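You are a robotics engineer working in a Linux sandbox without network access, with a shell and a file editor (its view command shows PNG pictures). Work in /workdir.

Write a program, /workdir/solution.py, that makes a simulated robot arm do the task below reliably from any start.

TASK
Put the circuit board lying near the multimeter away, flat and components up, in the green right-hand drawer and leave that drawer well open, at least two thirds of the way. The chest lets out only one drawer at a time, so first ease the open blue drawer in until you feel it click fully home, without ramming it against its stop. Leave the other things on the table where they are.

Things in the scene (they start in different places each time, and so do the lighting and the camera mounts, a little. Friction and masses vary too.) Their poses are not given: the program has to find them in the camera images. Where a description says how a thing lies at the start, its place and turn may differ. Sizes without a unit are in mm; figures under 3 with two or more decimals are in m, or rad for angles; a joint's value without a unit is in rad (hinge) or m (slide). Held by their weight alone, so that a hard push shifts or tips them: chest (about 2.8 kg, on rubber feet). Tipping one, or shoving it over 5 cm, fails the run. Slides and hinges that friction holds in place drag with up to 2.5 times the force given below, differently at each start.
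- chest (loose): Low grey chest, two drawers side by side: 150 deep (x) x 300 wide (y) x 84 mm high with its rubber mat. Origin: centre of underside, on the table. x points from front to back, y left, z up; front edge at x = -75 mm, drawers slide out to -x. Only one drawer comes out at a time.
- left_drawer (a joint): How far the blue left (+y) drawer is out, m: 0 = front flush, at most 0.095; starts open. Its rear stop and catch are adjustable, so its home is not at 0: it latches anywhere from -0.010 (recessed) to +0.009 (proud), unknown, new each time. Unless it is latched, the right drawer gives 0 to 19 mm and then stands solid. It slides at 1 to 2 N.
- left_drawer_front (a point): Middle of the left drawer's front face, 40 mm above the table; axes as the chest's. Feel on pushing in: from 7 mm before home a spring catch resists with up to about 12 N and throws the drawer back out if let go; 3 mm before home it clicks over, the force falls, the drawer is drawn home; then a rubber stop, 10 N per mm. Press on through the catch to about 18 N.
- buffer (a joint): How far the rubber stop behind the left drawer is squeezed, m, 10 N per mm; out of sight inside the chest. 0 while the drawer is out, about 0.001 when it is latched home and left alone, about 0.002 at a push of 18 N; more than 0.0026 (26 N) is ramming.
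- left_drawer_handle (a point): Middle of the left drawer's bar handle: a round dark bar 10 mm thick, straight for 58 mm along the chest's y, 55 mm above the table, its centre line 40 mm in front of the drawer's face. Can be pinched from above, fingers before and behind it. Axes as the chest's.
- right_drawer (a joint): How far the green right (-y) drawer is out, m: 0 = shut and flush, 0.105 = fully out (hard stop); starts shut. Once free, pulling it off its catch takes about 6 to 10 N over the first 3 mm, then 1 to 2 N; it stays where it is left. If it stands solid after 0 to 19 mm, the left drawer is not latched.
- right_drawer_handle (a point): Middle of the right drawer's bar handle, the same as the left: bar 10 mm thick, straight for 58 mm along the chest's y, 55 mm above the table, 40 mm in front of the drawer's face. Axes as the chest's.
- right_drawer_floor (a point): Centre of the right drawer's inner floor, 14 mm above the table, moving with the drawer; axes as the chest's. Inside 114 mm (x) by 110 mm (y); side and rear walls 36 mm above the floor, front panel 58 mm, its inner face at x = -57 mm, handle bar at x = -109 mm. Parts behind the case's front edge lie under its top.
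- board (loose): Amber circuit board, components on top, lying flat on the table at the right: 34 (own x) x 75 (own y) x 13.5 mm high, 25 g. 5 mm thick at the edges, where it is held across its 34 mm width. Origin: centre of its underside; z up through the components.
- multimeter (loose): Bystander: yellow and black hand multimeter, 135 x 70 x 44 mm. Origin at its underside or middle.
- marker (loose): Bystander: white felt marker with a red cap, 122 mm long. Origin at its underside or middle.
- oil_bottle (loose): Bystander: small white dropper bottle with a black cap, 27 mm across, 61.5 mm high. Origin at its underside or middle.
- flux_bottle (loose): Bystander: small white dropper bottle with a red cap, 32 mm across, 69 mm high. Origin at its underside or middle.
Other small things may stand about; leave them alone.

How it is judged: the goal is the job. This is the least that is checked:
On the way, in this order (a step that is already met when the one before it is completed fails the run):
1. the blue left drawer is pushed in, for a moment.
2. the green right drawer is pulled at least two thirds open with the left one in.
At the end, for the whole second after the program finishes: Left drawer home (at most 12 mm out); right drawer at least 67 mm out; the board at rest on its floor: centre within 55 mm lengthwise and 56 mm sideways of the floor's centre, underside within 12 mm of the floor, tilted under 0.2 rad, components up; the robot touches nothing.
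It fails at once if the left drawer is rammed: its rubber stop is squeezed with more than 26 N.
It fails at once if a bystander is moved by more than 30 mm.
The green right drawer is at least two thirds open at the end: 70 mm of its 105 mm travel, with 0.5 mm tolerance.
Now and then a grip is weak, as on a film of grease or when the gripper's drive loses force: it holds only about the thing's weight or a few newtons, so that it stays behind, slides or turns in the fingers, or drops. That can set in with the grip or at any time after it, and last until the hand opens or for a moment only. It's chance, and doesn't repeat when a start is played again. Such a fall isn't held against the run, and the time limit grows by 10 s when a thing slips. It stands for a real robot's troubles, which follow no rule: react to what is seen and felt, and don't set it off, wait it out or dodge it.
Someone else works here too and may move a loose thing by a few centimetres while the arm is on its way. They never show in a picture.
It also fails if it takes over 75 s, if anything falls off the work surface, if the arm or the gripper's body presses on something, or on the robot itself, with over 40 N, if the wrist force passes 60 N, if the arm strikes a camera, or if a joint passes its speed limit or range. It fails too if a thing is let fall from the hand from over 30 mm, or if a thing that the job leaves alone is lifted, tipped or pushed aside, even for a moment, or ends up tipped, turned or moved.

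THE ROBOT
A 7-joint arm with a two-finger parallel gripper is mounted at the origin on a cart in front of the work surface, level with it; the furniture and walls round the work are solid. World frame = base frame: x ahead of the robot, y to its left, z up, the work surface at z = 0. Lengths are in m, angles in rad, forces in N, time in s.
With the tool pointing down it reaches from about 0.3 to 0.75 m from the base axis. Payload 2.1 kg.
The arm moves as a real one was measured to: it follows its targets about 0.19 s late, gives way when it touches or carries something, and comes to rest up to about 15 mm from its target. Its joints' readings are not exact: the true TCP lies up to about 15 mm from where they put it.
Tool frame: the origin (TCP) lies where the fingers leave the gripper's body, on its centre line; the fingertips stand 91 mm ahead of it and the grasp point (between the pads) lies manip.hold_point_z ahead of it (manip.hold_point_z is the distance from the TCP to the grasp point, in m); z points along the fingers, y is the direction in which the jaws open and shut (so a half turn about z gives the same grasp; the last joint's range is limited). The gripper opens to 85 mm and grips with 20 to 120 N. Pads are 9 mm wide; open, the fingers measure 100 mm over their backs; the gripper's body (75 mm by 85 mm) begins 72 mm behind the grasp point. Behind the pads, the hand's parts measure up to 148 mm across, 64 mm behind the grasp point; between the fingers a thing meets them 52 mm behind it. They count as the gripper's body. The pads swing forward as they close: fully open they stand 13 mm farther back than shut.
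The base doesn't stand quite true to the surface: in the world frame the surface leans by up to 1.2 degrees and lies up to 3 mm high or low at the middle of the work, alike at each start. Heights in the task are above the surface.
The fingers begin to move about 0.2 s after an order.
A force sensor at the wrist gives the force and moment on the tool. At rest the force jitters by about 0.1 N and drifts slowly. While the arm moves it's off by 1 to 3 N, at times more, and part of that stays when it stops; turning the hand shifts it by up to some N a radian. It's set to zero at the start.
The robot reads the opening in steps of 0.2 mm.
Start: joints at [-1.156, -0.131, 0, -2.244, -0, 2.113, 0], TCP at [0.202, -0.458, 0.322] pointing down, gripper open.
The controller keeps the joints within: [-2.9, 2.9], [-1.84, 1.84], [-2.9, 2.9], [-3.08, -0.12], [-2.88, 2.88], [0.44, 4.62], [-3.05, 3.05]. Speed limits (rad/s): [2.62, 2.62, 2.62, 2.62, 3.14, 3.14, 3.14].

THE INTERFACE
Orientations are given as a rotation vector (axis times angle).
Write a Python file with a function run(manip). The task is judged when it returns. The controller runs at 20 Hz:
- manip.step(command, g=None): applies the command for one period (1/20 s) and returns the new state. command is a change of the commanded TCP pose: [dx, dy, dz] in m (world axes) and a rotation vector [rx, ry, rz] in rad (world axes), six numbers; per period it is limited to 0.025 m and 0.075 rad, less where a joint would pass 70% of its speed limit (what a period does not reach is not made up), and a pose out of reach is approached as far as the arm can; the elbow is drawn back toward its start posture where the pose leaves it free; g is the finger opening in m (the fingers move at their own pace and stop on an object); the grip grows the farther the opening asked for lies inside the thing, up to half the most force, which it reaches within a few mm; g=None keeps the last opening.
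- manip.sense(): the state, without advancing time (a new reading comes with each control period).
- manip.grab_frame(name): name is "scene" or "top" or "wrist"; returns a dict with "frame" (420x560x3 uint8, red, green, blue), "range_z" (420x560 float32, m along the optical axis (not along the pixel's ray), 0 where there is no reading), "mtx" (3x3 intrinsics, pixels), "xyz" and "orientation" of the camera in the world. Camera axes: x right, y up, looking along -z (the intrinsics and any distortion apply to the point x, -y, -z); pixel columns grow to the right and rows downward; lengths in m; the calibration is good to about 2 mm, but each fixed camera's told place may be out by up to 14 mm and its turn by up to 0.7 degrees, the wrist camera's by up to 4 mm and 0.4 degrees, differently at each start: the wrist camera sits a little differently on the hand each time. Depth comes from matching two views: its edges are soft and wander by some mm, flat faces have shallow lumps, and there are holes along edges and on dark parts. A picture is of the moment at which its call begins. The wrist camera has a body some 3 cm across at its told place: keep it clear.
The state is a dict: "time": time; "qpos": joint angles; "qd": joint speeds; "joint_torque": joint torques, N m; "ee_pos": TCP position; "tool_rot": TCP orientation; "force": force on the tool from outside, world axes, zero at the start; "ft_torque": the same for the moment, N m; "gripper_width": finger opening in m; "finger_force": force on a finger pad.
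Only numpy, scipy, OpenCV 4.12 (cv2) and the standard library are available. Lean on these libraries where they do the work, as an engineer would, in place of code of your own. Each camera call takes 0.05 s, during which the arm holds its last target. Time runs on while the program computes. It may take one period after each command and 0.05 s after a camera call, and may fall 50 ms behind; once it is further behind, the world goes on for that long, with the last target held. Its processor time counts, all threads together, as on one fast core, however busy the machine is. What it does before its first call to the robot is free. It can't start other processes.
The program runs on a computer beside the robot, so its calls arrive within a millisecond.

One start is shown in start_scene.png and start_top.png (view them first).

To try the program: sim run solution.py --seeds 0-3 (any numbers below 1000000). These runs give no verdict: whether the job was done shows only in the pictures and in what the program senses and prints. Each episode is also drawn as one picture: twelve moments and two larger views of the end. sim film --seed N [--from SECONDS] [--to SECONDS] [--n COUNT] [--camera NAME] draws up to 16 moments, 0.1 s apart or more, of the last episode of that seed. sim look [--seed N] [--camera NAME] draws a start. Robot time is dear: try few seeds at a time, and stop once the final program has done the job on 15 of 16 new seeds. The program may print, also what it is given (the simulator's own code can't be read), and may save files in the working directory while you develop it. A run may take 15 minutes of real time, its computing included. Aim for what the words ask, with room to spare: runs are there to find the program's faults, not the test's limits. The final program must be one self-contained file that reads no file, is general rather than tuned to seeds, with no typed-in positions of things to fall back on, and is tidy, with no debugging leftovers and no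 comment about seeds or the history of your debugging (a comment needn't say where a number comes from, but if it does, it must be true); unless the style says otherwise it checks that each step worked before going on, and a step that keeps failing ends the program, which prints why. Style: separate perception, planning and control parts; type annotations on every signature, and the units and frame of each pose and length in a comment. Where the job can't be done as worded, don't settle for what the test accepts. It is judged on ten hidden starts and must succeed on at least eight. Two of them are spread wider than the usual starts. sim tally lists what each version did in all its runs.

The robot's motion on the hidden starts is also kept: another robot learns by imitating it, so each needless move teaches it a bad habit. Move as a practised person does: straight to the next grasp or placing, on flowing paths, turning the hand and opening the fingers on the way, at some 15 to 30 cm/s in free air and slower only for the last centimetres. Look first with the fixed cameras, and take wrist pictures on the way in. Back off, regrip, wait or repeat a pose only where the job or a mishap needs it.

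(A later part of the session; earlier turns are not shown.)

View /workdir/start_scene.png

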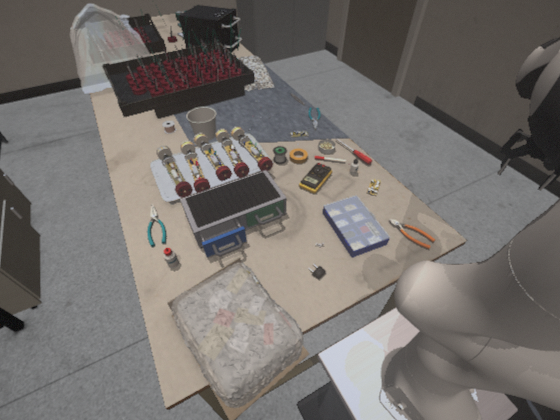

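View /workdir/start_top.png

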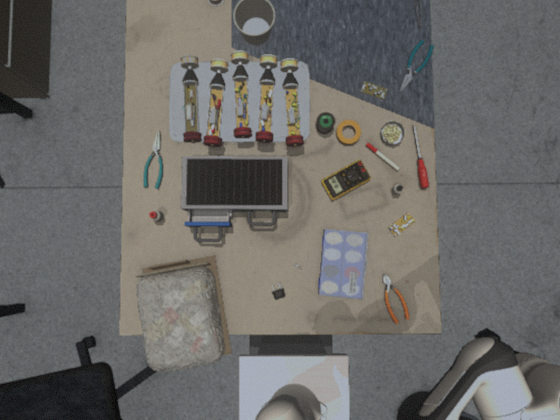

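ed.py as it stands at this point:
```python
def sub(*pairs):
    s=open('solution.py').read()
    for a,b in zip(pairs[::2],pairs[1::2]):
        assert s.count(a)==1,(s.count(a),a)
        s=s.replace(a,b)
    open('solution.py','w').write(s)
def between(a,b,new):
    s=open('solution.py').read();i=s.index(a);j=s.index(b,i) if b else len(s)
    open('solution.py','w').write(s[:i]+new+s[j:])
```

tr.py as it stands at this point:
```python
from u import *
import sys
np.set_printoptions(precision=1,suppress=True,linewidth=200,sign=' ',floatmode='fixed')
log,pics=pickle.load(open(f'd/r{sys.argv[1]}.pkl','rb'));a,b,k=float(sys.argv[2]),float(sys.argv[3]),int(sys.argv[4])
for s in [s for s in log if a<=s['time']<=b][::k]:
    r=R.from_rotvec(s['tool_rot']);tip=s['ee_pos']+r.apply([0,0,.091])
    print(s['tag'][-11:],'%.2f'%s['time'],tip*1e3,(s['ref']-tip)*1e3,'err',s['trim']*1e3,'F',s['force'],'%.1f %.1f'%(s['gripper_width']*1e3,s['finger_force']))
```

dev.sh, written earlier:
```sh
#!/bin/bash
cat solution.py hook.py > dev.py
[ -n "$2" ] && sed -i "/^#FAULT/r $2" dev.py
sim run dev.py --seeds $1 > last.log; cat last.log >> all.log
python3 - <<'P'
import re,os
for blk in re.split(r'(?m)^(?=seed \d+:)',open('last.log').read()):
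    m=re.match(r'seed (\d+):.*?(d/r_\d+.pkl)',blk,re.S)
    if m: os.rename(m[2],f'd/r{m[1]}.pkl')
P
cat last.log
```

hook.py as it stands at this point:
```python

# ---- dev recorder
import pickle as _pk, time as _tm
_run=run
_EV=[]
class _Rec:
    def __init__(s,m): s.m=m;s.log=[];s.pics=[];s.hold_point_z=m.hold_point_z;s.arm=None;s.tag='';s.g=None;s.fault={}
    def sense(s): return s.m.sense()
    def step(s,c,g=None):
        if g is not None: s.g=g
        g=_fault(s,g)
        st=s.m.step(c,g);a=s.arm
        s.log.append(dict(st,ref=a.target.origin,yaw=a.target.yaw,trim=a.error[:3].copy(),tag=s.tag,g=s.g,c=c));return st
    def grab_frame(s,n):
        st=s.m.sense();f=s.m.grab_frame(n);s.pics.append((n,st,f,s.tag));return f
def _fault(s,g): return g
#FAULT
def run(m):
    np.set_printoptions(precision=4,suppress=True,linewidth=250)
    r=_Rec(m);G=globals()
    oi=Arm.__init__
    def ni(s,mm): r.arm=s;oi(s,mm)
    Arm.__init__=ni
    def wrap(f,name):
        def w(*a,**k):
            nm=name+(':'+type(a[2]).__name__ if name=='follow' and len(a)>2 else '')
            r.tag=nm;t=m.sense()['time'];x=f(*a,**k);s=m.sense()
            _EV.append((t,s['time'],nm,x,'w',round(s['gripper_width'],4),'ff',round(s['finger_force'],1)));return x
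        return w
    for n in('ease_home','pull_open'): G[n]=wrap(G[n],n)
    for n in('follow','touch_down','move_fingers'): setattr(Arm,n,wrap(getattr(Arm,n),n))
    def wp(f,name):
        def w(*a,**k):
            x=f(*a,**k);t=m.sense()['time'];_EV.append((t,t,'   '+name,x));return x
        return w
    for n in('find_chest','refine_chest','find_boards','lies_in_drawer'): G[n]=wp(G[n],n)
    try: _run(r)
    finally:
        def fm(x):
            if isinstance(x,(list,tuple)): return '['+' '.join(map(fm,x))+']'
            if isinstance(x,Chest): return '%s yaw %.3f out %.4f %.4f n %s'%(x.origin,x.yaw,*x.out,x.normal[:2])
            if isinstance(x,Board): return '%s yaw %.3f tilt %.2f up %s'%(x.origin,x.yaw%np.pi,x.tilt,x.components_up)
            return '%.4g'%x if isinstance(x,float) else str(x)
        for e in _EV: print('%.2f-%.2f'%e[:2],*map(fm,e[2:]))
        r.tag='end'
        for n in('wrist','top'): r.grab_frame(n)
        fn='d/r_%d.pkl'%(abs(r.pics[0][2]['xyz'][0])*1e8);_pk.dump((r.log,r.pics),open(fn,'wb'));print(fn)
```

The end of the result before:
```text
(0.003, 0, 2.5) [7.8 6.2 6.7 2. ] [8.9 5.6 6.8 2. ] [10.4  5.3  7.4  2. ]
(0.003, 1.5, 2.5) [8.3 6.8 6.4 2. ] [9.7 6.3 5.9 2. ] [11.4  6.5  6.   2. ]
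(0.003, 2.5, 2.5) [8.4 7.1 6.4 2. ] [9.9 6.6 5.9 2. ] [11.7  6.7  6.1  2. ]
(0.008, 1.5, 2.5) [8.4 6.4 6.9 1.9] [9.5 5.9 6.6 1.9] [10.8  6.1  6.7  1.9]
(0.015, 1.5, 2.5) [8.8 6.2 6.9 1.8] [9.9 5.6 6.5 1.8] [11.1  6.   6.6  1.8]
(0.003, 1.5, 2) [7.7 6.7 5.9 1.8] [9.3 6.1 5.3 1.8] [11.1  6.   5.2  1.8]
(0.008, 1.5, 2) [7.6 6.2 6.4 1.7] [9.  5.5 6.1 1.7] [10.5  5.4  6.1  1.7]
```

```bash
cd /workdir; python3 - <<'E'
exec(open('off.py').read().split('for P in')[0])
np.set_printoptions(precision=1,linewidth=220)
S.P_=(.003,0,2.5);m=M(1);a=m.a=S.Arm(m)
os_=m.step
def st(c,g=None):
    r=os_(c,g)
    if on and len(m.L)%3==0: print('%.2f'%m.t,a.target.origin*1e3,m.L[-1][:3]*1e3,a.directions,np.round((m.qc-m.q)*1e3),np.round(m.v*1e3))
    return r
m.step=st
for i,(p,y) in enumerate([([.48,.15,.045],-1.57),([.55,.15,.045],-1.57),([.565,0,.045],-1.57)]):
    on=i!=1;g=S.Pose(np.array(p),y,S.UP);c=S.swoop(g) if i==0 else [] if i in(1,3) else S.arch(a.target.origin,g.origin,.1)
    a.follow(S.plan_route(a.target,c,g),G(g))
    for _ in range(8): a.slide(np.zeros(3))
E
```

```text
0.15 [ 204.9 -451.4  228.9] [ 0.  -0.1  0.1] [ 0.9 -0.9  0.9 -0.9  0.3  0.8  0.9] [  9. -40.  13. -38.   8.  19.  34.] [  9. -18.   5. -49.   0.   6.  15.]
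0.30 [ 211.4 -441.   227.4] [ 1.4 -1.   1.8] [ 1.  -1.   1.  -1.   0.7  1.   1. ] [ 17. -63.  24. -67.  19.  26.  52.] [  40.  -89.   49. -136.    2.   38.  120.]
0.45 [ 226.5 -416.7  223.9] [ 2.2 -1.9  3.1] [ 1. -1.  1. -1.  1.  1.  1.] [  30.  -92.   41. -104.   33.   30.   79.] [  96. -201.  127. -285.   23.   75.  249.]
0.60 [ 245.8 -385.3  219.3] [ 2.9 -2.2  4.1] [ 1. -1.  1. -1.  1.  1.  1.] [  39. -101.   55. -112.   42.   30.  101.] [ 167. -303.  231. -380.   85.   86.  396.]
0.75 [ 265.2 -353.5  214.7] [ 2.3 -1.   2.7] [ 1. -1.  1. -1.  1.  1.  1.] [  40.  -93.   59. -103.   49.   30.  113.] [ 211. -324.  299. -370.  120.   78.  481.]
0.90 [ 284.5 -321.7  210. ] [ 0.1 -1.4  0.6] [ 1. -1.  1. -1.  1.  1.  1.] [ 39. -79.  60. -89.  54.  29. 121.] [ 218. -287.  321. -324.  149.   70.  531.]
1.05 [ 303.6 -289.8  205.3] [-1.  -1.8 -0.9] [ 1. -1.  1. -1.  1.  1.  1.] [ 39. -65.  63. -74.  59.  29. 128.] [ 215. -231.  332. -269.  175.   66.  572.]
1.20 [ 322.5 -257.8  200.5] [-0.7 -1.6 -1.5] [ 1. -1.  1. -1.  1.  1.  1.] [ 40. -51.  66. -59.  62.  29. 135.] [ 217. -173.  350. -211.  194.   64.  610.]
1.35 [ 341.3 -225.7  195.7] [-0.2 -1.1 -1.6] [ 1. -1.  1. -1.  1.  1.  1.] [ 39. -37.  70. -43.  63.  29. 141.] [ 219. -115.  372. -151.  203.   64.  645.]
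1.50 [ 359.9 -193.5  190.9] [ 0.3 -0.7 -1.4] [ 1. -1.  1. -1.  1.  1.  1.] [ 38. -23.  72. -26.  61.  30. 146.] [214. -56. 394. -89. 201.  68. 675.]
1.65 [ 378.1 -161.1  186. ] [ 0.8 -0.3 -1.3] [ 1. -1.  1. -1.  1.  1.  1.] [ 34.  -7.  75. -10.  57.  32. 150.] [199.  -2. 412. -28. 186.  75. 701.]
1.80 [ 396.1 -128.5  181. ] [ 1.1  0.5 -2. ] [ 1.   0.1  1.  -1.   1.   1.   1. ] [ 29.  30.  78.   8.  52.  34. 152.] [174.   5. 429.  -0. 157.  87. 721.]
1.95 [413.6 -95.8 175.9] [ 3.5  1.6 -2.2] [1.  0.9 1.  0.6 1.  1.  1. ] [ 23.  64.  79.  49.  37.  36. 157.] [136. 123. 446.  55. 105.  91. 734.]
2.10 [430.5 -62.7 170.7] [ 5.3  2.9 -0.6] [1. 1. 1. 1. 1. 1. 1.] [ 19.  78.  80.  66.  23.  39. 162.] [109. 236. 452. 169.  34. 106. 765.]
2.25 [446.7 -29.3 165.3] [4.1 3.8 0. ] [1. 1. 1. 1. 1. 1. 1.] [ 14.  87.  82.  74.   2.  39. 167.] [ 81. 292. 461. 210.   2. 119. 791.]
2.40 [461.7   4.6 159.6] [2.6 2.6 0.5] [ 1.   1.   1.   1.  -0.2  1.   1. ] [  7.  99.  85.  82. -57.  34. 174.] [ 42. 337. 476. 239. -30. 119. 822.]
2.55 [474.3  39.3 153.5] [2.1 1.7 0.8] [ 1.   1.   1.   1.  -0.9  1.   1. ] [  9. 109.  81.  80. -91.  34. 181.] [  21.  384.  480.  257. -343.   94.  861.]
2.75 [480.1  72.3 147. ] [3.5 3.2 1. ] [ 1.  1.  1.  1. -1.  1.  1.] [ 19.  91.  66.  46. -85.  41. 168.] [ 123.  361.  329.  159. -277.  105.  690.]
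2.90 [480.  118.6 131.6] [5.2 4.8 2.3] [ 1.   1.   1.   0.5 -1.   1.   1. ] [  32.  133.   55.   33. -130.   57.  194.] [ 136.  381.  330.  102. -472.  157.  897.]
3.10 [480.  146.5 107.4] [4.8 8.5 2. ] [ 1.   1.   1.  -0.8 -1.   1.   1. ] [  49.  167.   -6.   12. -170.   67.  176.] [ 314.  560.   68.   25. -788.  231.  925.]
3.30 [480.  150.   80.4] [10.   4.3  4.4] [ 1.   1.  -0.2 -1.  -1.   1.   1. ] [  40.  125.  -53.    3. -141.   67.  109.] [ 344.  573. -218.    1. -651.  257.  545.]
3.50 [480.  150.   65.6] [11.9 -2.9  5.6] [ 1.   1.  -0.9 -1.  -1.   1.   1. ] [ 30.  68. -44.   3. -94.  47.  69.] [  87.  375. -232.   -0. -389.  234.  299.]
3.65 [480.  150.   52.8] [9.3 0.1 6.6] [ 1.  1. -1. -1. -1.  1.  1.] [ 27.  42. -28.   4. -70.  34.  54.] [ 128.  226. -218.    0. -319.  156.  229.]
3.80 [480.  150.   46.6] [8.2 2.5 7. ] [ 1.   1.  -1.  -0.8 -1.   1.   1. ] [ 21.  28. -17.   7. -51.  26.  41.] [ 107.  132. -135.    1. -212.   93.  150.]
3.95 [480. 150.  45.] [8.1 2.4 6.5] [ 1.   1.  -1.  -0.7 -1.   1.   1. ] [ 10.  12.  -5.   8. -30.  17.  27.] [  48.   64.  -52.    2. -104.   44.   77.]
4.10 [480. 150.  45.] [8.2 1.8 5.7] [ 1.   1.  -1.  -0.7 -1.   1.   1. ] [  6.   7.  -1.   7. -20.  14.  21.] [ 18.  11.  -9.   2. -34.   9.  22.]
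4.25 [480. 150.  45.] [8.1 1.1 6. ] [ 1.   1.  -1.  -0.7 -1.   1.   1. ] [  4.   6.   0.   7. -17.  13.  19.] [  9.   4.  -4.   2. -13.   6.   9.]
5.75 [550. 150.  48.] [2.  0.6 2.9] [-0.6 -0.7  0.6  0.7  0.7 -1.  -0.7] [-26. -31.  27.  12.  18. -34. -19.] [-52.  -2.  56.   7.   0. -14.  -1.]
5.90 [550.  150.   63.8] [1.2 0.2 0.7] [-1.  -1.   1.  -0.2  1.  -1.  -1. ] [-39. -76.  43.   4.  59. -60. -49.] [-154.  -84.  176.    1.   91.  -88.  -33.]
6.05 [550.2 148.3  86.5] [ 0.8 -0.4  0.9] [-1.  -1.   1.  -0.8  1.  -1.  -1. ] [-43. -92.  43.  -3.  77. -69. -69.] [-185. -242.  235.   -1.  267. -214. -189.]
6.20 [551.2 137.6  97.9] [ 2.  -0.1  5.7] [-1. -1.  1. -1.  1. -1. -1.] [-48. -75.  25. -15.  65. -45. -77.] [-175. -276.  180.   -5.  248. -210. -254.]
6.35 [553.6 114.4 100. ] [ 2.8 -1.4  4.5] [-1.  -1.   1.  -1.   1.   0.5 -1. ] [-64. -52.   9. -31.  51.  10. -93.] [-240. -204.   82.  -44.  168.  -40. -310.]
6.55 [558.3  66.6 100. ] [ 1.7 -3.5 -0.4] [-1.  -1.  -0.3 -1.   1.   0.9 -1. ] [ -82.  -34.  -12.  -27.   40.   23. -118.] [-357.  -98.    1.  -74.  100.   15. -396.]
6.75 [561.8  32.2 100. ] [ 2.4 -7.2 -1.1] [-1.  -1.  -0.9 -1.   1.   1.  -1. ] [-61. -16. -19.  -7.  28.  20. -97.] [-314.  -28. -138.  -15.   48.   27. -400.]
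6.90 [564.4   6.4  94. ] [ 2.8 -4.9  1. ] [-1.   0.7 -1.  -1.  -0.7  1.  -1. ] [-23.  33. -30.  -1. -18.  31. -64.] [-153.    9. -195.   -1.   -1.   35. -307.]
7.10 [565.    0.   73.2] [4.7 1.2 2.6] [ 0.8  1.  -1.  -1.  -1.   1.   0.8] [ 23.  69. -32.  -4. -57.  54.  23.] [  56.  160. -223.   -1. -183.  134.    2.]
7.30 [565.    0.   57.4] [4.2 6.3 0.2] [ 1.  1. -1. -1. -1.  1.  1.] [ 25.  54. -19.  -4. -51.  44.  41.] [ 123.  215. -147.   -2. -177.  175.   86.]
7.45 [565.    0.   49.7] [3.6 4.1 1.6] [ 1.  1. -1. -1. -1.  1.  1.] [ 17.  36. -13.  -3. -41.  32.  36.] [  93.  170.  -90.   -2. -144.  137.  106.]
7.60 [565.    0.   45.1] [3.5 0.9 3.1] [ 1.  1. -1. -1. -1.  1.  1.] [ 10.  19.  -7.  -3. -30.  22.  28.] [ 54. 105. -58.  -2. -95.  80.  68.]
7.75 [565.   0.  45.] [ 3.8 -0.4  3.3] [ 1.  1. -1. -1. -1.  1.  1.] [  6.   8.  -2.  -3. -21.  15.  22.] [ 14.  36. -19.  -2. -37.  25.  27.]
7.90 [565.   0.  45.] [ 4.  -0.6  4.2] [ 1.  1. -1. -1. -1.  1.  1.] [  4.   6.  -0.  -3. -17.  13.  19.] [  8.   5.  -5.  -2. -14.   6.  10.]
```

```bash
cd /workdir; python3 - <<'E'
from ed import *
sub('P_[0]','0.003','P_[1]','1.5','P_[2]','2.5')
E
sed -i 's/trim=a.error\[:3\].copy(),/trim=np.array([np.interp(st["time"]-LAG,np.transpose(a.trail)[0],x) for x in np.transpose(a.trail)[1:]])-st["ee_pos"]-Rotation.from_rotvec(st["tool_rot"]).apply(UP*TIP_Z),/' hook.py; ./dev.sh 0 | grep -v '   refine\|   find'; python3 tr.py 0 2.9 30 3
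```

```text
seed 0: ran (21.2 s)
  peaks (forces smoothed over 0.04 s; joint_speed as a share of its limit): {'wrist_N': 16.3, 'joint_speed': 0.26}
  printed:
    Done: the board lies in the open green drawer.
    0.05-3.85 follow:HandleGuide True w 0 ff 0
    3.85-6.90 ease_home True w -0 ff 7.3
    6.90-9.35 follow:HandleGuide True w 0.034 ff 0
    9.35-9.75 move_fingers None w 0.0065 ff 59.4
    9.75-11.30 pull_open [0.09893 False] w 0.0063 ff 58.5
    11.30-11.65 move_fingers None w 0.0272 ff 0
    11.65-14.50 follow:PickGuide True w 0.0559 ff 0
    14.50-15.05 touch_down True w 0.0559 ff 4.1
    15.05-15.50 move_fingers None w 0.0292 ff 59.4
    15.50-18.35 follow:PlaceGuide True w 0.0292 ff 61.1
    18.35-18.40 touch_down True w 0.0292 ff 59.8
    18.40-18.65 move_fingers None w 0.0351 ff 0
    18.65-19.75 follow:Guide True w 0.0409 ff 0
    19.80-19.80    lies_in_drawer True
    d/r_48437358.pkl
seed 0 drawn, picture: /workdir/pics/film_32_0.png
1 run
HandleGuide 2.90 [ 489.0   74.3  148.8] [ -0.6  35.0 -11.6] err [ 1.4  5.1 -2.2] F [ 3.2 -1.9  1.1] 0.0 0.0
HandleGuide 3.10 [ 478.6  113.2  126.1] [  7.8  24.7 -10.8] err [ 8.9  5.1  6.4] F [ 2.4  1.0  0.2] 0.0 0.0
HandleGuide 3.30 [ 472.4  140.4   99.9] [13.4  3.0 -3.8] err [ 13.8   0.7   9.5] F [ 1.8 -0.2 -0.9] 0.0 0.0
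HandleGuide 3.45 [ 470.6  146.4   80.2] [14.6 -2.2 -6.5] err [15.0 -2.8  9.5] F [ 1.1 -0.1  0.2] 0.0 0.0
HandleGuide 3.65 [ 474.4  142.4   59.8] [ 10.4   2.8   0.3] err [ 10.7   1.9   9.9] F [ 1.4 -1.0 -0.9] 0.0 0.0
HandleGuide 3.80 [ 476.8  141.1   50.2] [ 7.8  4.7  3.3] err [ 8.0  4.0  9.9] F [ 2.2 -1.3 -0.2] 0.0 0.0
ease_home 3.95 [ 477.7  143.1   44.5] [ 7.9  3.0  6.1] err [ 6.9  2.8  9.0] F [ 1.3 -0.6 -1.1] 0.0 0.0
ease_home 4.10 [ 485.7  145.6   46.8] [ 8.9  0.3  3.8] err [-0.1  0.4  3.8] F [ 1.5 -1.2 -0.5] 0.0 0.0
ease_home 4.25 [ 498.9  146.8   51.8] [10.7 -0.9 -1.2] err [-4.3 -0.8 -1.2] F [-1.2 -0.9 -2.2] -0.0 1.5
ease_home 4.40 [ 509.0  146.8   51.8] [13.5 -1.1 -1.1] err [ 0.5 -1.0 -1.1] F [-2.6 -0.3 -0.4] -0.0 1.8
ease_home 4.55 [ 520.6  146.9   51.7] [11.9 -1.2 -1.1] err [ 1.9 -1.1 -1.1] F [-1.0  0.4  0.4] -0.0 1.8
ease_home 4.70 [ 530.2  146.9   51.7] [ 9.1 -1.3 -1.1] err [ 2.3 -1.2 -1.1] F [-1.6 -0.4  1.8] -0.0 1.7
ease_home 4.85 [ 536.9  146.8   51.7] [ 7.1 -1.2 -1.1] err [ 2.4 -1.2 -1.1] F [-1.1 -0.2  1.8] -0.0 1.6
ease_home 5.00 [ 541.8  146.7   51.8] [ 6.7 -1.2 -1.2] err [ 2.2 -1.1 -1.2] F [-1.1  0.4  2.1] -0.0 1.6
ease_home 5.15 [ 546.4  146.6   51.8] [ 6.6 -1.1 -1.2] err [ 2.1 -1.1 -1.2] F [-2.3  0.6  1.2] -0.0 1.6
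ease_home 5.30 [ 551.0  146.4   51.7] [ 6.5 -0.9 -1.2] err [ 2.0 -0.9 -1.2] F [-1.0  1.2  1.6] -0.0 1.6
ease_home 5.45 [ 554.0  146.3   51.7] [ 8.0 -0.9 -1.1] err [ 3.5 -0.9 -1.1] F [-4.4  0.9  4.3] -0.0 3.1
ease_home 5.60 [ 554.1  146.2   51.9] [12.4 -0.8 -1.3] err [ 7.9 -0.8 -1.3] F [-5.8  1.0  3.7] -0.0 3.7
ease_home 5.75 [ 554.3  146.1   51.9] [15.7 -0.8 -1.4] err [12.2 -0.8 -1.4] F [-6.7  1.0  4.5] -0.0 4.4
ease_home 5.90 [ 554.5  146.1   52.0] [18.5 -0.8 -1.4] err [15.5 -0.7 -1.4] F [-7.8  1.1  5.1] -0.0 4.9
ease_home 6.05 [ 554.9  146.0   52.1] [21.1 -0.7 -1.5] err [18.1 -0.7 -1.5] F [-8.8  1.2  5.3] -0.0 5.4
ease_home 6.20 [ 555.5  146.0   52.1] [23.5 -0.7 -1.6] err [20.5 -0.7 -1.6] F [-9.4  1.4  5.4] -0.0 5.7
ease_home 6.35 [ 559.1  145.8   52.4] [22.9 -0.6 -1.8] err [19.9 -0.6 -1.8] F [-0.8  0.5 -0.3] -0.0 0.3
ease_home 6.50 [ 563.1  145.5   52.6] [22.4 -0.3 -2.1] err [18.9 -0.3 -2.0] F [-9.2  1.5  3.1] -0.0 5.5
ease_home 6.65 [ 563.1  145.5   52.5] [25.4 -0.3 -2.0] err [22.4 -0.3 -2.0] F [-10.6   1.4   5.8] -0.0 6.3
ease_home 6.80 [ 563.2  145.5   52.6] [28.3 -0.3 -2.0] err [25.3 -0.3 -2.0] F [-11.9   1.6   6.5] -0.0 6.9
HandleGuide 6.95 [ 563.4  145.4   52.6] [31.1 -0.3 -2.1] err [28.1 -0.2 -2.1] F [-13.1   1.9   6.9] -0.0 7.5
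HandleGuide 7.10 [ 563.3  145.5   52.6] [24.4 -0.3 -1.7] err [31.2 -0.4 -2.1] F [-12.0   1.1   6.8] -0.0 7.1
HandleGuide 7.25 [ 562.3  145.9   52.5] [ 6.1 -0.5 -0.6] err [25.4 -0.7 -1.6] F [-4.5 -0.8  4.6] -0.0 3.5
HandleGuide 7.40 [ 561.0  146.9   52.2] [-6.2 -1.4  0.4] err [ 7.4 -1.6 -0.3] F [ 1.8 -1.0  0.3] -0.0 0.0
HandleGuide 7.55 [ 559.2  150.0   52.7] [-6.9 -4.5  5.0] err [-4.5 -4.5 -0.1] F [ 2.1 -0.5 -0.7] 0.0 0.0
HandleGuide 7.70 [ 561.0  151.4   61.1] [-8.7 -5.8 15.5] err [-8.7 -5.8 -3.3] F [ 1.7 -0.1 -1.8] 0.0 0.0
HandleGuide 7.85 [ 566.2  148.5   83.2] [-13.5  -6.2  14.3] err [-13.9  -3.0  -6.6] F [ 2.7 -0.4 -0.1] 0.0 0.0
HandleGuide 8.00 [ 566.2  141.3  108.0] [-12.3 -12.0  -1.4] err [-13.5   0.9 -10.4] F [ 1.4 -0.4  1.1] 13.4 0.0
HandleGuide 8.15 [ 560.5  126.1  115.3] [ -4.2 -22.6  -8.0] err [-6.7  3.3 -8.7] F [ 1.0 -0.5  0.6] 33.7 0.0
HandleGuide 8.35 [ 558.3   91.4  110.5] [  2.7 -36.6  -3.1] err [-0.9  0.4 -3.2] F [ 0.7 -1.3  0.4] 34.0 0.0
HandleGuide 8.55 [ 564.6   43.2  109.6] [ -0.4 -17.9  -1.9] err [-2.4  0.4 -2.0] F [ 2.5 -2.4 -0.6] 34.0 0.0
HandleGuide 8.70 [ 564.9   13.6  108.0] [  1.9  -8.2 -10.6] err [-0.0  5.4 -1.7] F [ 2.1 -2.6  1.3] 34.0 0.0
HandleGuide 8.90 [558.2  -4.4  86.6] [  9.4   6.2 -11.3] err [ 8.9  7.7  5.2] F [ 1.8 -2.3 -0.2] 34.0 0.0
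HandleGuide 9.10 [557.8  -5.2  60.0] [ 10.2   6.6   0.9] err [ 10.0   6.8  10.9] F [ 1.5 -0.8 -0.5] 34.0 0.0
HandleGuide 9.25 [558.0  -5.2  48.9] [ 10.2   6.4   5.1] err [ 10.0   6.6  12.0] F [ 1.9 -0.9 -0.3] 34.0 0.0
ove_fingers 9.40 [558.9  -5.2  43.0] [ 9.4  6.3  8.2] err [  9.4   6.4  11.0] F [ 1.6 -0.9 -0.3] 34.0 0.0
ove_fingers 9.55 [559.9  -5.2  41.8] [ 8.4  6.3  9.3] err [ 8.4  6.3  9.3] F [ 1.8 -0.9 -0.4] 34.0 0.0
ove_fingers 9.70 [566.6  -5.0  42.8] [ 1.7  6.2  8.3] err [ 1.7  6.2  8.3] F [ 8.9 -0.9 -5.5] 13.1 3.3
pull_open 9.85 [569.4  -5.0  42.8] [-2.4  6.2  8.3] err [-1.1  6.2  8.3] F [ 2.2 -1.3  0.0] 6.3 58.7
pull_open 10.00 [569.4  -5.0  43.0] [-9.9  6.2  8.2] err [-2.4  6.2  8.1] F [ 4.6 -1.2 -5.6] 6.3 58.5
pull_open 10.15 [569.3  -4.9  43.0] [-17.3   6.2   8.2] err [-9.8  6.1  8.2] F [ 7.5 -1.5 -7.6] 6.3 58.4
pull_open 10.30 [568.8  -4.8  43.0] [-24.3   6.1   8.3] err [-16.8   6.1   8.2] F [ 9.2 -2.5 -7.4] 6.3 58.4
pull_open 10.45 [560.0  -4.7  43.0] [-22.9   6.2   8.3] err [-15.4   6.1   8.2] F [ 4.4 -3.5 -6.9] 6.3 58.5
pull_open 10.60 [545.9  -4.8  42.9] [-23.9   6.4   8.5] err [-8.9  6.3  8.4] F [ 5.6 -4.7 -4.2] 6.3 58.8
pull_open 10.75 [528.0  -5.0  42.8] [-27.0   6.8   8.7] err [-6.0  6.6  8.6] F [ 5.1 -4.8 -2.8] 6.3 58.9
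pull_open 10.90 [507.3  -5.0  42.8] [-23.1   7.0   8.8] err [-6.2  6.8  8.7] F [ 5.4 -4.7 -5.0] 6.3 58.7
pull_open 11.05 [490.1  -5.0  42.8] [-17.0   7.1   8.8] err [-5.9  7.0  8.7] F [ 5.0 -4.8 -6.1] 6.3 58.6
pull_open 11.20 [478.7  -5.0  42.9] [-12.2   7.1   8.8] err [-5.7  7.1  8.7] F [ 3.0 -4.2 -7.4] 6.3 58.5
ove_fingers 11.35 [472.5  -4.9  42.9] [-9.5  7.0  8.8] err [-5.9  7.0  8.8] F [ 3.0 -5.4 -7.4] 6.3 58.5
ove_fingers 11.50 [470.9  -4.8  42.9] [-3.4  6.9  8.7] err [-7.9  7.0  8.7] F [ 2.5 -4.3 -7.8] 6.3 58.5
ove_fingers 11.65 [473.1  -2.4  44.3] [-2.6  4.5  7.3] err [-5.6  4.5  7.3] F [ 2.2 -0.8  0.4] 27.2 0.0
w:PickGuide 11.80 [ 475.4    0.8   46.3] [-4.9  1.3  8.4] err [-4.9  1.3  5.4] F [ 1.7 -0.6 -0.7] 34.0 0.0
w:PickGuide 11.95 [ 482.1    1.4   55.8] [-11.7   0.7  14.6] err [-11.7   0.7  -1.1] F [ 3.1 -1.4 -1.8] 34.0 0.0
w:PickGuide 12.10 [ 488.0    1.5   77.3] [-17.4  -0.2  14.6] err [-17.5   0.6  -6.9] F [ 1.3 -0.8 -2.0] 34.0 0.4
w:PickGuide 12.25 [ 491.1    0.6  102.6] [-19.1 -10.1   2.7] err [-20.5   0.7 -10.7] F [ 2.1  0.8  0.4] 34.0 0.0
w:PickGuide 12.40 [490.7  -8.3 119.4] [-15.4 -27.7  -6.9] err [-18.8  -1.2 -14.1] F [ 0.8  0.8 -0.2] 34.0 0.0
w:PickGuide 12.55 [487.9 -32.5 123.3] [ -7.8 -40.4 -10.1] err [-12.5  -3.5 -10.8] F [ 1.8  1.2  1.4] 34.0 0.0
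w:PickGuide 12.70 [483.8 -69.2 118.0] [  1.1 -40.9  -4.8] err [-3.7 -3.7 -4.8] F [ 1.5 -2.4 -0.3] 34.0 0.0
w:PickGuide 12.85 [ 485.5 -109.2  114.7] [  4.2 -38.0  -1.5] err [-0.6 -0.8 -1.5] F [ 1.4 -1.5 -0.2] 34.0 0.0
w:PickGuide 13.00 [ 490.5 -148.4  115.1] [  3.9 -36.1  -1.9] err [-0.9  1.1 -1.9] F [ 3.2 -3.2 -0.0] 34.0 0.0
w:PickGuide 13.15 [ 496.3 -185.9  116.8] [  2.8 -35.8  -3.6] err [-1.9  1.4 -3.6] F [ 4.2 -2.9 -0.3] 34.0 0.0
w:PickGuide 13.35 [ 503.7 -235.6  118.6] [  0.3 -23.3  -5.4] err [-2.9  1.5 -5.4] F [ 5.0 -3.8  0.5] 34.0 0.0
w:PickGuide 13.50 [ 507.5 -269.2  117.7] [  1.6 -29.8 -11.4] err [-2.0 -1.2 -5.1] F [ 3.2 -2.6  0.0] 34.0 0.0
w:PickGuide 13.70 [ 508.1 -306.5  104.9] [  0.1 -14.5 -19.4] err [ 1.8  1.3 -3.0] F [ 4.1 -3.8  0.4] 55.9 0.0
w:PickGuide 13.90 [ 496.8 -324.9   72.9] [  9.0  -2.0 -19.1] err [ 10.3   0.5   4.8] F [ 2.3 -4.9  0.2] 55.9 0.0
w:PickGuide 14.10 [ 492.2 -326.0   34.7] [13.6 -1.7  2.1] err [13.6 -1.3 12.8] F [ 3.2 -3.0  0.1] 55.9 0.0
w:PickGuide 14.25 [ 494.5 -322.6   17.5] [12.5 -4.9  4.2] err [11.6 -5.1 15.1] F [ 3.6 -3.3 -1.2] 55.9 0.0
w:PickGuide 14.45 [ 503.2 -323.5   11.1] [ 4.2 -4.1  1.5] err [ 3.9 -4.1  7.8] F [ 3.6 -3.1 -0.6] 55.9 0.0
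touch_down 14.60 [ 508.0 -326.1   10.1] [-0.5 -1.5 -0.8] err [-0.5 -1.4  2.5] F [ 3.8 -2.9 -0.2] 55.9 0.0
touch_down 14.75 [ 509.8 -327.8    8.4] [-2.3  0.1 -2.8] err [-2.3  0.2  0.9] F [ 3.5 -3.5 -0.1] 55.9 0.0
touch_down 14.90 [ 510.4 -328.0    5.2] [-3.0  0.3 -3.4] err [-2.9  0.3  0.4] F [ 3.3 -3.6 -0.3] 55.9 0.0
touch_down 15.05 [ 510.9 -328.0    3.5] [-3.6  0.3 -5.4] err [-3.5  0.3 -1.7] F [-1.6 -0.6  8.3] 55.9 4.1
ove_fingers 15.20 [ 512.5 -328.8    4.9] [-5.2  1.0  0.1] err [-5.2  1.0 -6.8] F [ 3.6 -3.6 -0.3] 55.9 0.0
ove_fingers 15.35 [ 515.0 -329.5    7.9] [-7.6  1.8 -0.8] err [-7.6  1.8 -3.0] F [ 3.9 -3.7 -0.6] 42.7 0.0
ove_fingers 15.50 [ 515.1 -329.4   10.5] [-7.8  1.6 -3.3] err [-7.8  1.6 -3.3] F [ 3.8 -3.5 -0.2] 29.2 59.4
:PlaceGuide 15.65 [ 514.7 -329.4   10.8] [-7.4  1.7 -0.6] err [-7.4  1.7 -3.6] F [ 4.0 -3.6 -0.9] 29.2 59.4
:PlaceGuide 15.80 [ 514.3 -330.0   14.0] [-6.9  2.2 12.0] err [-6.9  2.2 -3.8] F [ 3.7 -2.9 -1.5] 29.2 59.4
:PlaceGuide 15.95 [ 515.1 -330.1   29.3] [-7.8  2.4 25.7] err [-7.8  2.4 -3.4] F [ 3.8 -2.7 -2.0] 29.2 59.4
:PlaceGuide 16.10 [ 517.4 -329.9   59.6] [-9.4  6.1 22.1] err [-10.1   2.2  -4.6] F [ 4.8 -3.6 -0.4] 29.2 59.4
:PlaceGuide 16.25 [ 516.7 -325.7   89.3] [-6.2 16.2  8.3] err [-8.7  1.8 -7.7] F [ 4.0 -4.8  0.4] 29.2 59.4
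:PlaceGuide 16.40 [ 516.6 -310.9  104.9] [-1.5 29.0  0.3] err [-6.2  1.4 -7.3] F [ 2.2 -5.0  0.8] 29.2 59.4
:PlaceGuide 16.55 [ 518.2 -282.6  106.9] [ 3.2 37.5 -1.4] err [-3.1  0.7 -1.7] F [ 2.6 -3.6 -0.5] 29.2 59.4
:PlaceGuide 16.70 [ 523.3 -244.3  104.1] [  4.3  36.2   1.4] err [-1.9 -0.8  1.4] F [ 2.7 -1.9 -0.8] 29.2 59.4
:PlaceGuide 16.85 [ 529.9 -204.2  102.4] [  4.1  33.1   3.0] err [-2.2 -3.9  3.0] F [ 4.0 -2.7 -0.0] 29.2 59.4
:PlaceGuide 17.00 [ 535.8 -166.7  102.9] [  4.4  32.6   2.6] err [-1.9 -4.4  2.6] F [ 2.8 -2.1 -0.5] 29.2 59.4
:PlaceGuide 17.20 [ 543.7 -119.4  104.6] [  2.8  22.2   0.9] err [-1.4 -2.4  0.9] F [ 3.3 -1.5 -0.8] 29.2 59.4
:PlaceGuide 17.35 [550.0 -86.3 105.8] [ 7.1 40.3 -1.9] err [-1.1  1.8 -0.6] F [ 1.9 -1.8 -1.3] 29.2 59.4
:PlaceGuide 17.55 [556.2 -37.1 104.0] [  7.4  29.0 -10.1] err [ 3.4  3.2 -1.3] F [ 2.3  0.3 -0.7] 29.2 59.4
:PlaceGuide 17.75 [ 553.7    0.7   82.7] [ 11.5   3.6 -11.3] err [10.7 -3.5  6.8] F [ 1.5  0.4 -0.3] 29.2 59.4
:PlaceGuide 17.90 [ 552.0   10.9   60.3] [12.7 -6.3 -6.1] err [13.1 -6.6 11.1] F [ 1.9  1.1 -0.9] 29.2 59.4
:PlaceGuide 18.05 [ 553.5    9.1   42.2] [11.1 -4.4  0.0] err [11.2 -4.5 12.0] F [ 1.6 -0.6 -0.3] 29.2 59.6
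:PlaceGuide 18.20 [ 554.2    3.9   29.7] [ 10.3   0.7   4.2] err [ 10.4   0.7  12.6] F [ 1.8 -1.7 -0.9] 29.2 59.9
:PlaceGuide 18.35 [ 555.4    2.7   23.4] [ 9.1  2.0  4.8] err [  9.1   2.0  10.5] F [-0.2 -1.1 10.6] 29.2 61.1
ove_fingers 18.50 [ 557.8    3.3   23.7] [ 6.8  1.4 -0.3] err [ 6.8  1.4  4.5] F [ 0.2 -1.5  5.6] 29.2 60.3
ove_fingers 18.65 [ 559.8    3.7   23.6] [ 4.8  0.9 -0.1] err [ 4.8  0.9 -0.1] F [ 1.7 -0.4 -0.2] 35.1 0.0
ollow:Guide 18.80 [ 562.1    3.7   22.9] [ 2.4  1.0  3.5] err [ 2.4  1.0  0.5] F [ 1.5 -0.4 -0.3] 40.9 0.0
ollow:Guide 18.95 [ 566.5    3.4   27.3] [-2.0  1.2 14.9] err [-1.9  1.2 -0.8] F [ 2.0 -0.2 -1.4] 40.9 0.0
ollow:Guide 19.10 [ 570.9    2.3   43.9] [-6.9  2.2 23.9] err [-6.4  2.3 -1.7] F [ 1.8 -1.0 -0.7] 40.9 0.0
ollow:Guide 19.25 [ 572.8    0.7   70.7] [-9.6  3.7 16.2] err [-8.8  3.8 -3.0] F [ 0.6 -0.9  0.5] 40.9 0.0
ollow:Guide 19.40 [570.9  -0.3  93.3] [-8.6  4.5  6.8] err [-7.7  4.7 -6.4] F [ 1.8 -1.4 -0.5] 40.9 0.0
ollow:Guide 19.55 [568.2  -0.5 106.4] [-7.0  4.5  2.7] err [-5.9  4.7 -6.3] F [ 2.0 -1.1 -0.2] 40.9 0.0
ollow:Guide 19.70 [ 565.8    0.6  113.0] [-5.6  3.2  2.3] err [-4.5  3.4 -3.9] F [ 2.0 -1.0 -0.4] 40.9 0.0
```

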